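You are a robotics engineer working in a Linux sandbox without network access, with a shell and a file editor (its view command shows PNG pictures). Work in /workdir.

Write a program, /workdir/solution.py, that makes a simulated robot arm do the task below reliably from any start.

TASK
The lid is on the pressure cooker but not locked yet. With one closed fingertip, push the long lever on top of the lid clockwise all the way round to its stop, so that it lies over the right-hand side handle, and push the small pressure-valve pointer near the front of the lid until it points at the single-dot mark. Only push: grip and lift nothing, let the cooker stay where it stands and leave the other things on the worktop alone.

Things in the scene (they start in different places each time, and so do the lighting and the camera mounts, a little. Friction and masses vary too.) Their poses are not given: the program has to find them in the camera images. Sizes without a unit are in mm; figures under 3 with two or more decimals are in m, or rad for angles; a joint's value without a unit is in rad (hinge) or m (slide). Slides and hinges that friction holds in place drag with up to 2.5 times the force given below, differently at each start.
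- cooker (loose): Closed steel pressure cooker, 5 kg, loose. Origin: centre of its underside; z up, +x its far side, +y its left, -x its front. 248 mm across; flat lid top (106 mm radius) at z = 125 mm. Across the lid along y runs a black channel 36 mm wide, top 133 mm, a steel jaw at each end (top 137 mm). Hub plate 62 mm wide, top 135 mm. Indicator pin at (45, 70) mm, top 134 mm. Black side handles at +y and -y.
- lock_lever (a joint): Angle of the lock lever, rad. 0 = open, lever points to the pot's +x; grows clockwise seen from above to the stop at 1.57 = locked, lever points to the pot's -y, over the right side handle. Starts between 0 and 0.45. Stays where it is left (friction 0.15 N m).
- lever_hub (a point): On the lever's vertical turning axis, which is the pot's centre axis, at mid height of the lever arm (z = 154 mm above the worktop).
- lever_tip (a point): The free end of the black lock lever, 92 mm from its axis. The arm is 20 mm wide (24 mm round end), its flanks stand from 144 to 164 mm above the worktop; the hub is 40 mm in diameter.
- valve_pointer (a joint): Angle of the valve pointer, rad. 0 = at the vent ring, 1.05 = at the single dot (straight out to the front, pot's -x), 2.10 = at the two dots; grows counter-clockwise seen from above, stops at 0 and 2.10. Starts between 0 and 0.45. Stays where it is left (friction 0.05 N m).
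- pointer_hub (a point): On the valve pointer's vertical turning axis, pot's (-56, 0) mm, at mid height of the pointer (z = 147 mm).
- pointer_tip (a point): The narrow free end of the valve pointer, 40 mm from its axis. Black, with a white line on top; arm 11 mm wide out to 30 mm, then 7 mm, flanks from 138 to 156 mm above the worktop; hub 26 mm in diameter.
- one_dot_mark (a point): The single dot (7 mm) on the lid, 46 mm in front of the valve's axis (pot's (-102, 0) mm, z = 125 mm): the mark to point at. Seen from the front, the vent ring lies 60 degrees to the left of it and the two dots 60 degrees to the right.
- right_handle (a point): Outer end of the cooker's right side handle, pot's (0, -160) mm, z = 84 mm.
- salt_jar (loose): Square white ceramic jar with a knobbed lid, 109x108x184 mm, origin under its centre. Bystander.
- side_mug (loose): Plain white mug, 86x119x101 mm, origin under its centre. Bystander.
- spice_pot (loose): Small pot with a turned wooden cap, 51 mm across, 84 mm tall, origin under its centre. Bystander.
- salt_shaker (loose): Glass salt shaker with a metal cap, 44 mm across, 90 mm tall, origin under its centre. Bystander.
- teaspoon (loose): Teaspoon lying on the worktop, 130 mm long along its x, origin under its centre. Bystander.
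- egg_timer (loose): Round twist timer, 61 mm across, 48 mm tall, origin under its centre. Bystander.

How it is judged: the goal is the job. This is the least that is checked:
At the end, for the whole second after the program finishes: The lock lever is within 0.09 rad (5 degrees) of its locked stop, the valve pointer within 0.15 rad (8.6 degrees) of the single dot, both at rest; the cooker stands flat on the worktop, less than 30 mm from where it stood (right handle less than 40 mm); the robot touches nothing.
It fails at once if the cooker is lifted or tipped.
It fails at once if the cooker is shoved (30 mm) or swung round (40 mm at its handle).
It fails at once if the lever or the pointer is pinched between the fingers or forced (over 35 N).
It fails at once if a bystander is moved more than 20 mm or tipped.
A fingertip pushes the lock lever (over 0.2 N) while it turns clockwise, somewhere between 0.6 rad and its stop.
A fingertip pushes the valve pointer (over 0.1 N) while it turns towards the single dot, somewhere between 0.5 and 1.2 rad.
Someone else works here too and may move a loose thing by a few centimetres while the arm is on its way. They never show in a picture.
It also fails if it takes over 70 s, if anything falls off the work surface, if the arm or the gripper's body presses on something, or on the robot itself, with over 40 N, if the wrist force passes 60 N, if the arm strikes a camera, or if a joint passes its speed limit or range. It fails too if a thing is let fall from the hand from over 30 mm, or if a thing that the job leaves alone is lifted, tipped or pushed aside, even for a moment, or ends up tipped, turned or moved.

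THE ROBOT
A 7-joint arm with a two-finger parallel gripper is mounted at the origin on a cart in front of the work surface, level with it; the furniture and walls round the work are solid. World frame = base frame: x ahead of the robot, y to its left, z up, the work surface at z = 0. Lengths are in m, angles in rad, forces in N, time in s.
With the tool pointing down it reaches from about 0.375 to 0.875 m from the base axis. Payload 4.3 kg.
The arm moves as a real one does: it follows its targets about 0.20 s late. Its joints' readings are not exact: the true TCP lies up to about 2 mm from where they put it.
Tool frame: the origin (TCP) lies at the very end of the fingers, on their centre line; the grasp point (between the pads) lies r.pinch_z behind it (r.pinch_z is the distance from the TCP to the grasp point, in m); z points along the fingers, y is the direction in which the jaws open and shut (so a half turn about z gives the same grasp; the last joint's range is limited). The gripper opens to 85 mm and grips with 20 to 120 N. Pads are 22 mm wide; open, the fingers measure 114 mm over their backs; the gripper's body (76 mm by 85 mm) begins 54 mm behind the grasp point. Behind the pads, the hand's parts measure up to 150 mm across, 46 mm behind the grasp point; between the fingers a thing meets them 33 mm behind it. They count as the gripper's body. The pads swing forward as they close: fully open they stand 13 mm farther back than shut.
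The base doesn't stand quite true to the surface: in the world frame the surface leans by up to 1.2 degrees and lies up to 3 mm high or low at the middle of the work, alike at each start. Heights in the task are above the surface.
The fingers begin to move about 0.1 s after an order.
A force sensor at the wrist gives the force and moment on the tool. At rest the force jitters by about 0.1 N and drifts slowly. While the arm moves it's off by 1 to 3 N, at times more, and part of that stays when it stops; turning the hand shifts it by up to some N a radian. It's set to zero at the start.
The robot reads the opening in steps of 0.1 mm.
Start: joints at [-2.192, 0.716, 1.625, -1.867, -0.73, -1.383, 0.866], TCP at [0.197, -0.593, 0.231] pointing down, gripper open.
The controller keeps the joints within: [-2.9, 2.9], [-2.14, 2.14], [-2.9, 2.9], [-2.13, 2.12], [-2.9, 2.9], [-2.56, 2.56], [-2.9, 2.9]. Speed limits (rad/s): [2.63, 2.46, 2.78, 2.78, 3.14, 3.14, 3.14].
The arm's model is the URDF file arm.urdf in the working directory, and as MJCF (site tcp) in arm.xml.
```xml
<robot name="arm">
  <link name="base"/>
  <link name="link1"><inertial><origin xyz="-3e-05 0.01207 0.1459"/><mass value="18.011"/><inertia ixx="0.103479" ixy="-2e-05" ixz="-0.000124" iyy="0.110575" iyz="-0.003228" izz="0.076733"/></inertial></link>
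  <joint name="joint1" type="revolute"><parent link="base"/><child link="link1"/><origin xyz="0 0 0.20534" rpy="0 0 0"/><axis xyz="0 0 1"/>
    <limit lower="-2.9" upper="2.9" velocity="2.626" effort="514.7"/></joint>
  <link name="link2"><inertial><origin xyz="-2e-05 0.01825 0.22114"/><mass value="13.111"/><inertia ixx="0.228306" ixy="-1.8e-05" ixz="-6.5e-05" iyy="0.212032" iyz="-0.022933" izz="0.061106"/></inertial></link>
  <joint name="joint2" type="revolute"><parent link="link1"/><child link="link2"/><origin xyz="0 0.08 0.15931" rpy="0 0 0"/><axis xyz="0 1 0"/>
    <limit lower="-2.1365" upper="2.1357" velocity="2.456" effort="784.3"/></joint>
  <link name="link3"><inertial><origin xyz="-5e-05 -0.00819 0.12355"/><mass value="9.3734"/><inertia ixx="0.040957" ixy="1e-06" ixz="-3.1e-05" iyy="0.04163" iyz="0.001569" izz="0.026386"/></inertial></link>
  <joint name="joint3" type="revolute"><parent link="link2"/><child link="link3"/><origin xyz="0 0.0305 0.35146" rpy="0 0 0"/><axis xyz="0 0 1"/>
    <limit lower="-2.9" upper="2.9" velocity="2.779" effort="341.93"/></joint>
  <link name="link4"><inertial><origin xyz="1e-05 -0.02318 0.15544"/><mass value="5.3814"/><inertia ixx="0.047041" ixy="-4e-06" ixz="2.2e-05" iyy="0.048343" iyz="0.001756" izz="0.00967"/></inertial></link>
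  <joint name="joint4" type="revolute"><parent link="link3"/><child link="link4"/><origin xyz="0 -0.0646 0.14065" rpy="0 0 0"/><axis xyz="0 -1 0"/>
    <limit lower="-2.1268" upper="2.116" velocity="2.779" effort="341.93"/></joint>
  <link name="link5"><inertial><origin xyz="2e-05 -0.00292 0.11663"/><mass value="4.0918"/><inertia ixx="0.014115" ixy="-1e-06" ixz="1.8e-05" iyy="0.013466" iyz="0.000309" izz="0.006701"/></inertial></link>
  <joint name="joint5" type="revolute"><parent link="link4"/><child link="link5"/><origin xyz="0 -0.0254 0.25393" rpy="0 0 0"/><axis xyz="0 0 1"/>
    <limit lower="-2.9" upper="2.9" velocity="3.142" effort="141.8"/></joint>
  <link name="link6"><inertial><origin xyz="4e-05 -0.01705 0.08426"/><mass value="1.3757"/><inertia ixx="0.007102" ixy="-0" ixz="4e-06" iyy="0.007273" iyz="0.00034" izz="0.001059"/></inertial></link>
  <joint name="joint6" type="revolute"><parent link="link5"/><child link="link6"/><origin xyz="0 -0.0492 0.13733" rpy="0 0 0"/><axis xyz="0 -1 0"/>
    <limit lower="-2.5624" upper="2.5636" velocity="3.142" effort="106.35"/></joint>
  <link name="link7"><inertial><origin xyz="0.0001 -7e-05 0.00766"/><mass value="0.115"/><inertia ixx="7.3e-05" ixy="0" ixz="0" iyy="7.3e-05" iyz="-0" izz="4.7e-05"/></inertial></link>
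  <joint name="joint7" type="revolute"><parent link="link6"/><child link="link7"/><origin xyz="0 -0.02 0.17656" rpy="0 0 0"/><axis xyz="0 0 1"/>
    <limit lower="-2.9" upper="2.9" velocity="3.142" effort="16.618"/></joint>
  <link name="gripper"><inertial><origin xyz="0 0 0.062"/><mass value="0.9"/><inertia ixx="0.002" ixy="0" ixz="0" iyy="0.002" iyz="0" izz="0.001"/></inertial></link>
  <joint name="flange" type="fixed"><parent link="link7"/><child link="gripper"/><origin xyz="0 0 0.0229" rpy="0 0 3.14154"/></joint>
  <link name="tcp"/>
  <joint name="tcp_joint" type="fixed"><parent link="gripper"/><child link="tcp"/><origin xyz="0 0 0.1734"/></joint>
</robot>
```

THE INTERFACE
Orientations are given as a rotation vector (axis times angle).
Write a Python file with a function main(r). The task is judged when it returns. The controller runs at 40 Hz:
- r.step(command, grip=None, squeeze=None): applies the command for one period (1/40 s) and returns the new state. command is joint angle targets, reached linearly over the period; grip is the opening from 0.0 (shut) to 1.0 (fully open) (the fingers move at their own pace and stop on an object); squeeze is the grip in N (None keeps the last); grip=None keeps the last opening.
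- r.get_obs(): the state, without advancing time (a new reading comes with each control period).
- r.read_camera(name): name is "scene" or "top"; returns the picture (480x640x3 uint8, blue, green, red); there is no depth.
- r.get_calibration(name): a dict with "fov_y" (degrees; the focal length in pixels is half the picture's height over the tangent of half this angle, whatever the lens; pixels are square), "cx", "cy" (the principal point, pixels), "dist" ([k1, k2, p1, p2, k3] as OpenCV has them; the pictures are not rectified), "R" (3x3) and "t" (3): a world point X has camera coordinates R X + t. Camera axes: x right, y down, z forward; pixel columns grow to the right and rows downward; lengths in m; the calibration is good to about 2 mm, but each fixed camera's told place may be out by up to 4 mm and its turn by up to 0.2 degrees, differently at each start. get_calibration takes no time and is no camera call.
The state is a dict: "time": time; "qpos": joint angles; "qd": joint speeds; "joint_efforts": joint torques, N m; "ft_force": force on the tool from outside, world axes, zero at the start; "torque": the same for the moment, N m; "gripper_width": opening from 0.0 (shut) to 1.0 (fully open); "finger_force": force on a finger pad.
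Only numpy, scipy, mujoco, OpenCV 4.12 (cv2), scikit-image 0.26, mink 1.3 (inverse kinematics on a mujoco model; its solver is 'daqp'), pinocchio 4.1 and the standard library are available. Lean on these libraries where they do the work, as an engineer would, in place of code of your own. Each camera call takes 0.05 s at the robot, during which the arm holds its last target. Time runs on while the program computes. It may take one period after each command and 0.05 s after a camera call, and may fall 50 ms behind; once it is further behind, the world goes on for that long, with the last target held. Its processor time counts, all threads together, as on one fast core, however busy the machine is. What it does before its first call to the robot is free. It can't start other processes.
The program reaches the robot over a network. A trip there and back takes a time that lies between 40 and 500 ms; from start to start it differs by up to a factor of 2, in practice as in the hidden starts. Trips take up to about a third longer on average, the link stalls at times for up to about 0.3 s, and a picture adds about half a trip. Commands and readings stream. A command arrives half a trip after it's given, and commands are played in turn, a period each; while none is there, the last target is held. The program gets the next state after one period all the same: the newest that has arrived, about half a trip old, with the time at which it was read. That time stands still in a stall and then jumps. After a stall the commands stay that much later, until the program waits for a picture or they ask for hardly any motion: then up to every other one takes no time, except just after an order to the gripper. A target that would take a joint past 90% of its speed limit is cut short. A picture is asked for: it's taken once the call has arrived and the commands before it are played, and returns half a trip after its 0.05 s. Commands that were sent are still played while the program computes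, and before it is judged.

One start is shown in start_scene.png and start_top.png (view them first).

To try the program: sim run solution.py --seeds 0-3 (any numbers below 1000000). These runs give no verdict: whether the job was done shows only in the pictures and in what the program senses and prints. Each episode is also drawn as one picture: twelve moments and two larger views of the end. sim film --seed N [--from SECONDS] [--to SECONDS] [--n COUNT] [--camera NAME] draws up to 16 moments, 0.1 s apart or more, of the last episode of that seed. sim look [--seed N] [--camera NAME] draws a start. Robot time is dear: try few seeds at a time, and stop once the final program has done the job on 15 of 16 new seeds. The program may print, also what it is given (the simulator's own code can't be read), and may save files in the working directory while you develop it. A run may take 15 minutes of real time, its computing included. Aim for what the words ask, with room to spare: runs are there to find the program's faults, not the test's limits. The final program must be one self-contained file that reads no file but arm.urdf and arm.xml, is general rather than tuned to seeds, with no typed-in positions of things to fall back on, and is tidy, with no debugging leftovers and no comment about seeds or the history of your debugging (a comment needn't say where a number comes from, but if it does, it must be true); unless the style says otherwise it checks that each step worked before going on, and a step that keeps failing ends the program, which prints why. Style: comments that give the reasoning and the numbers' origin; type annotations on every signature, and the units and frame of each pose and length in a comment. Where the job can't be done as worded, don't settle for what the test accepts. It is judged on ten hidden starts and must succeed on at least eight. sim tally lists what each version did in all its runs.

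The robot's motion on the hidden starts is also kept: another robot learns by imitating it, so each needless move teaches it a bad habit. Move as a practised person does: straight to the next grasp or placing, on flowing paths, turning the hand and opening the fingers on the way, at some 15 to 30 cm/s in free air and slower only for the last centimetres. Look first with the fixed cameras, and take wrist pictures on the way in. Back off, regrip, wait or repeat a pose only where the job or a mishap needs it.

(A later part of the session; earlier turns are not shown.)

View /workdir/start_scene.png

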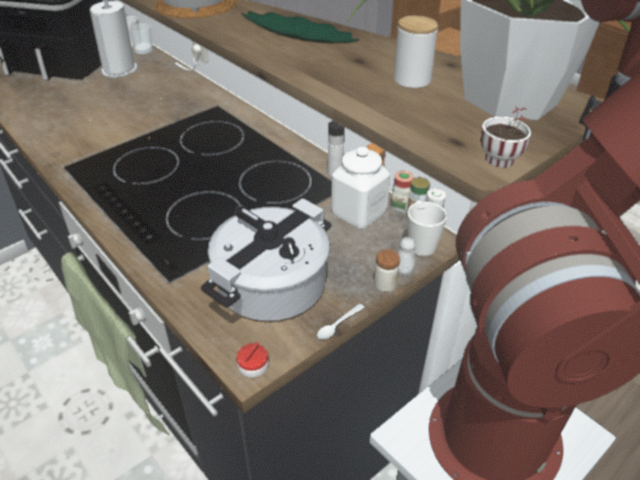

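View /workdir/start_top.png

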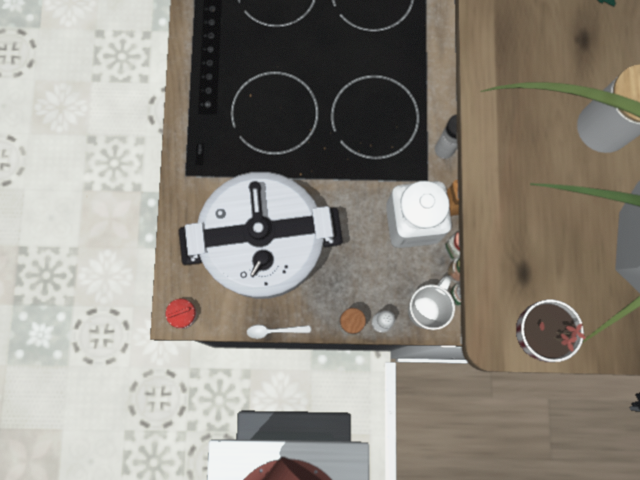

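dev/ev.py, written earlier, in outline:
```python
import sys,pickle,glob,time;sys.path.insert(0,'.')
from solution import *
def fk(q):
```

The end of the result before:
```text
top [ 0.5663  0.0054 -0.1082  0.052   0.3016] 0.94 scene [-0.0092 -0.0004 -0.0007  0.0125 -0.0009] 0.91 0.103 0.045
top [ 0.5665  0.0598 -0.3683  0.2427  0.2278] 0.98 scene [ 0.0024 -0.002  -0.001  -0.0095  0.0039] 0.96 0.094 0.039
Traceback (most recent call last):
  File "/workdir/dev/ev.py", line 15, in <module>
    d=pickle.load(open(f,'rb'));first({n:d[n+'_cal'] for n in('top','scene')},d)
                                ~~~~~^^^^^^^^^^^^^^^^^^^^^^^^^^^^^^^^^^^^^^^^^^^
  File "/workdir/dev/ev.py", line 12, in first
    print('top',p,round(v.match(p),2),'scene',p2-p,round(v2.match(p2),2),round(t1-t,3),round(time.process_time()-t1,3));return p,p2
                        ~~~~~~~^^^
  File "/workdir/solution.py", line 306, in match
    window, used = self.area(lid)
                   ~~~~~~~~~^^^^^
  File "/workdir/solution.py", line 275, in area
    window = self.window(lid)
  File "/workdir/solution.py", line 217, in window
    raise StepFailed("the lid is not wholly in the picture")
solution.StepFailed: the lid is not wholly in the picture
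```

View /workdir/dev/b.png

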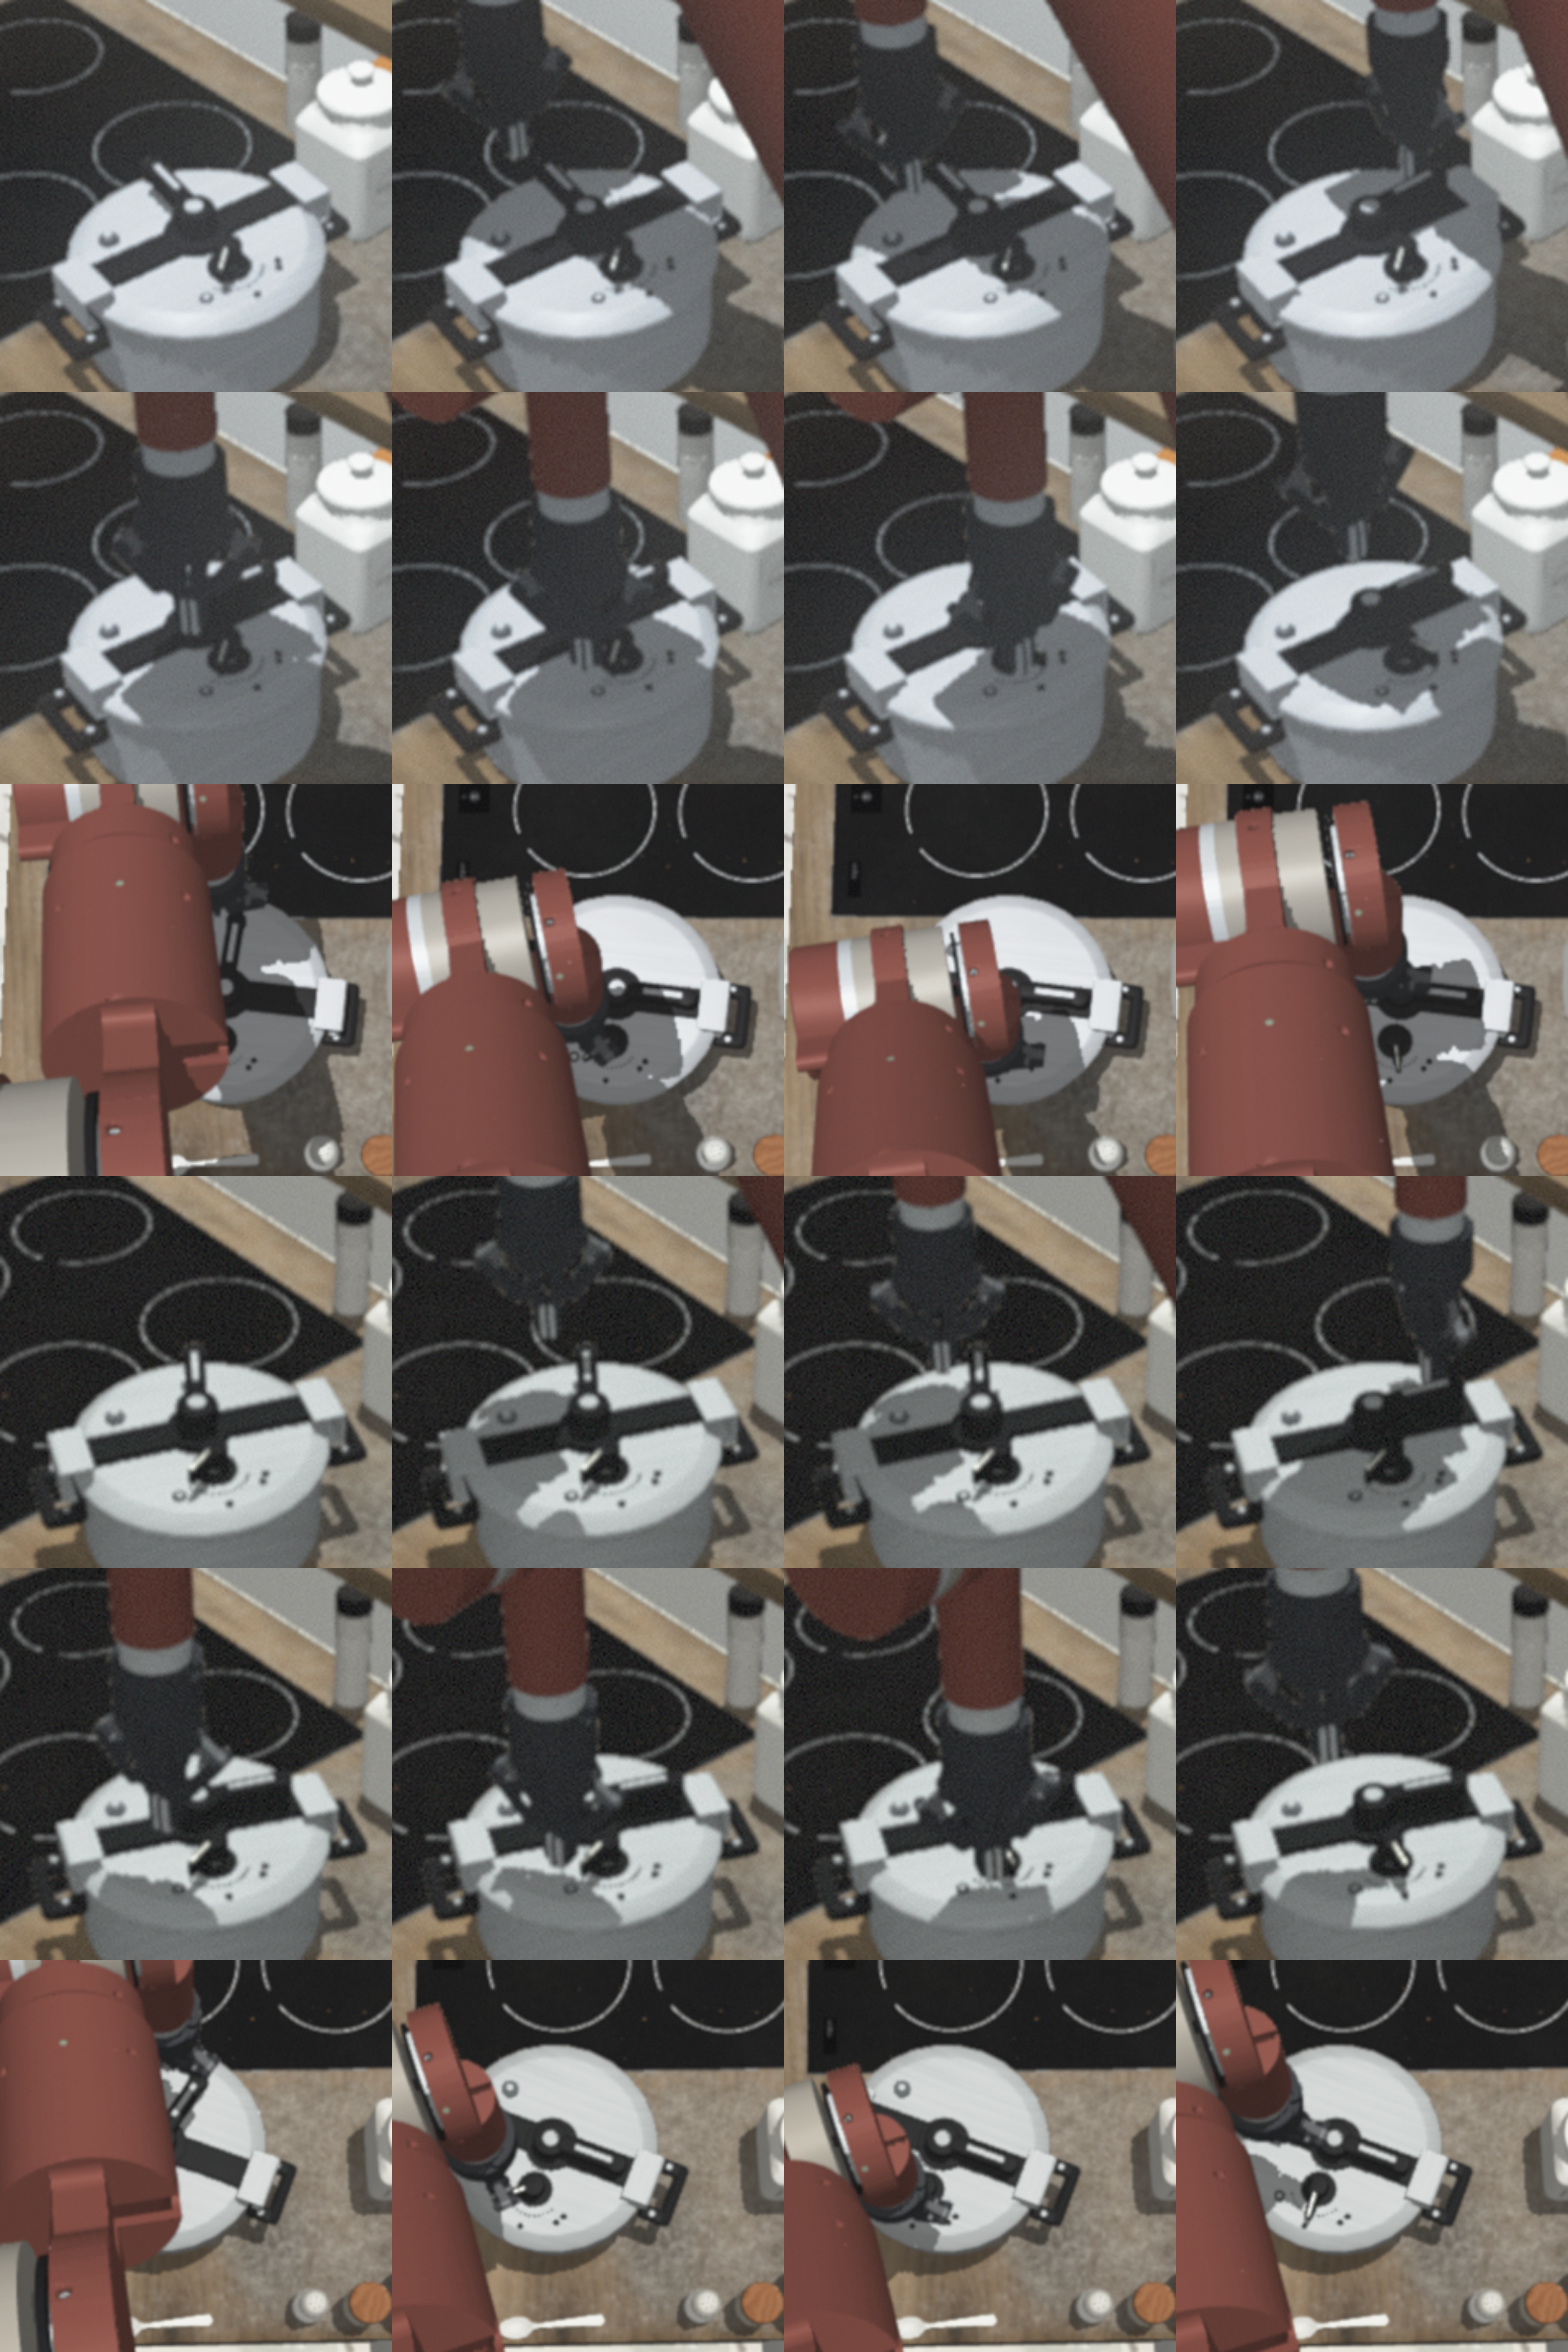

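```bash
cd /workdir; cat > dev/t.py <<'E'
import sys;sys.path.insert(0,'dev')
from ev import *
for f in sorted(glob.glob('dev/g_*.pkl')):
    d=pickle.load(open(f,'rb'));c=Camera(d['top_cal']);v=View(c,d['top'],fk(Q0))
    p=v.search(np.r_[c.on_lid(c.centre),0,.22,.22],250,np.arange(-.9,.91,.1));print('s',p)
    for s in (6,5,4):p=v.refine(p,(s,));print(p)
    for dl in(LOCK,VALVE):p=v.scan(p,dl);print(p)
E
python dev/t.py
```

```text
s [ 0.5681  0.0065 -0.1     0.22    0.22  ]
[ 0.5665  0.0057 -0.1062  0.1786  0.2313]
[ 0.5663  0.0055 -0.1078  0.1554  0.2933]
[ 0.5663  0.0055 -0.1081  0.14    0.2995]
[ 0.5663  0.0055 -0.1081  0.0924  0.2995]
[ 0.5663  0.0055 -0.1081  0.0924  0.2471]
s [ 0.5672  0.0609 -0.4     0.22    0.22  ]
[ 0.5666  0.06   -0.3767  0.2386  0.2033]
[ 0.5664  0.0597 -0.3687  0.2412  0.2336]
[ 0.5665  0.0597 -0.3684  0.2425  0.2359]
[ 0.5665  0.0597 -0.3684  0.2771  0.2359]
[ 0.5665  0.0597 -0.3684  0.2771  0.2471]
s [ 0.1999 -0.0144 -0.      0.22    0.22  ]
[ 0.1997 -0.0138 -0.0021  0.2275  0.2291]
[ 0.1996 -0.0131 -0.0034  0.2359  0.2533]
[ 0.1996 -0.0127 -0.0039  0.2414  0.2617]
[ 0.1996 -0.0127 -0.0039  1.3853  0.2617]
[ 0.1996 -0.0127 -0.0039  1.3853  1.9765]
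s [ 0.5435  0.0177 -0.3     0.22    0.22  ]
[ 0.5423  0.0178 -0.319   0.2331  0.3032]
[ 0.542   0.018  -0.3256  0.2699  0.3434]
[ 0.5421  0.0181 -0.3257  0.2746  0.3441]
[ 0.5421  0.0181 -0.3257  0.2771  0.3441]
[ 0.5421  0.0181 -0.3257  0.2771  0.3706]
```

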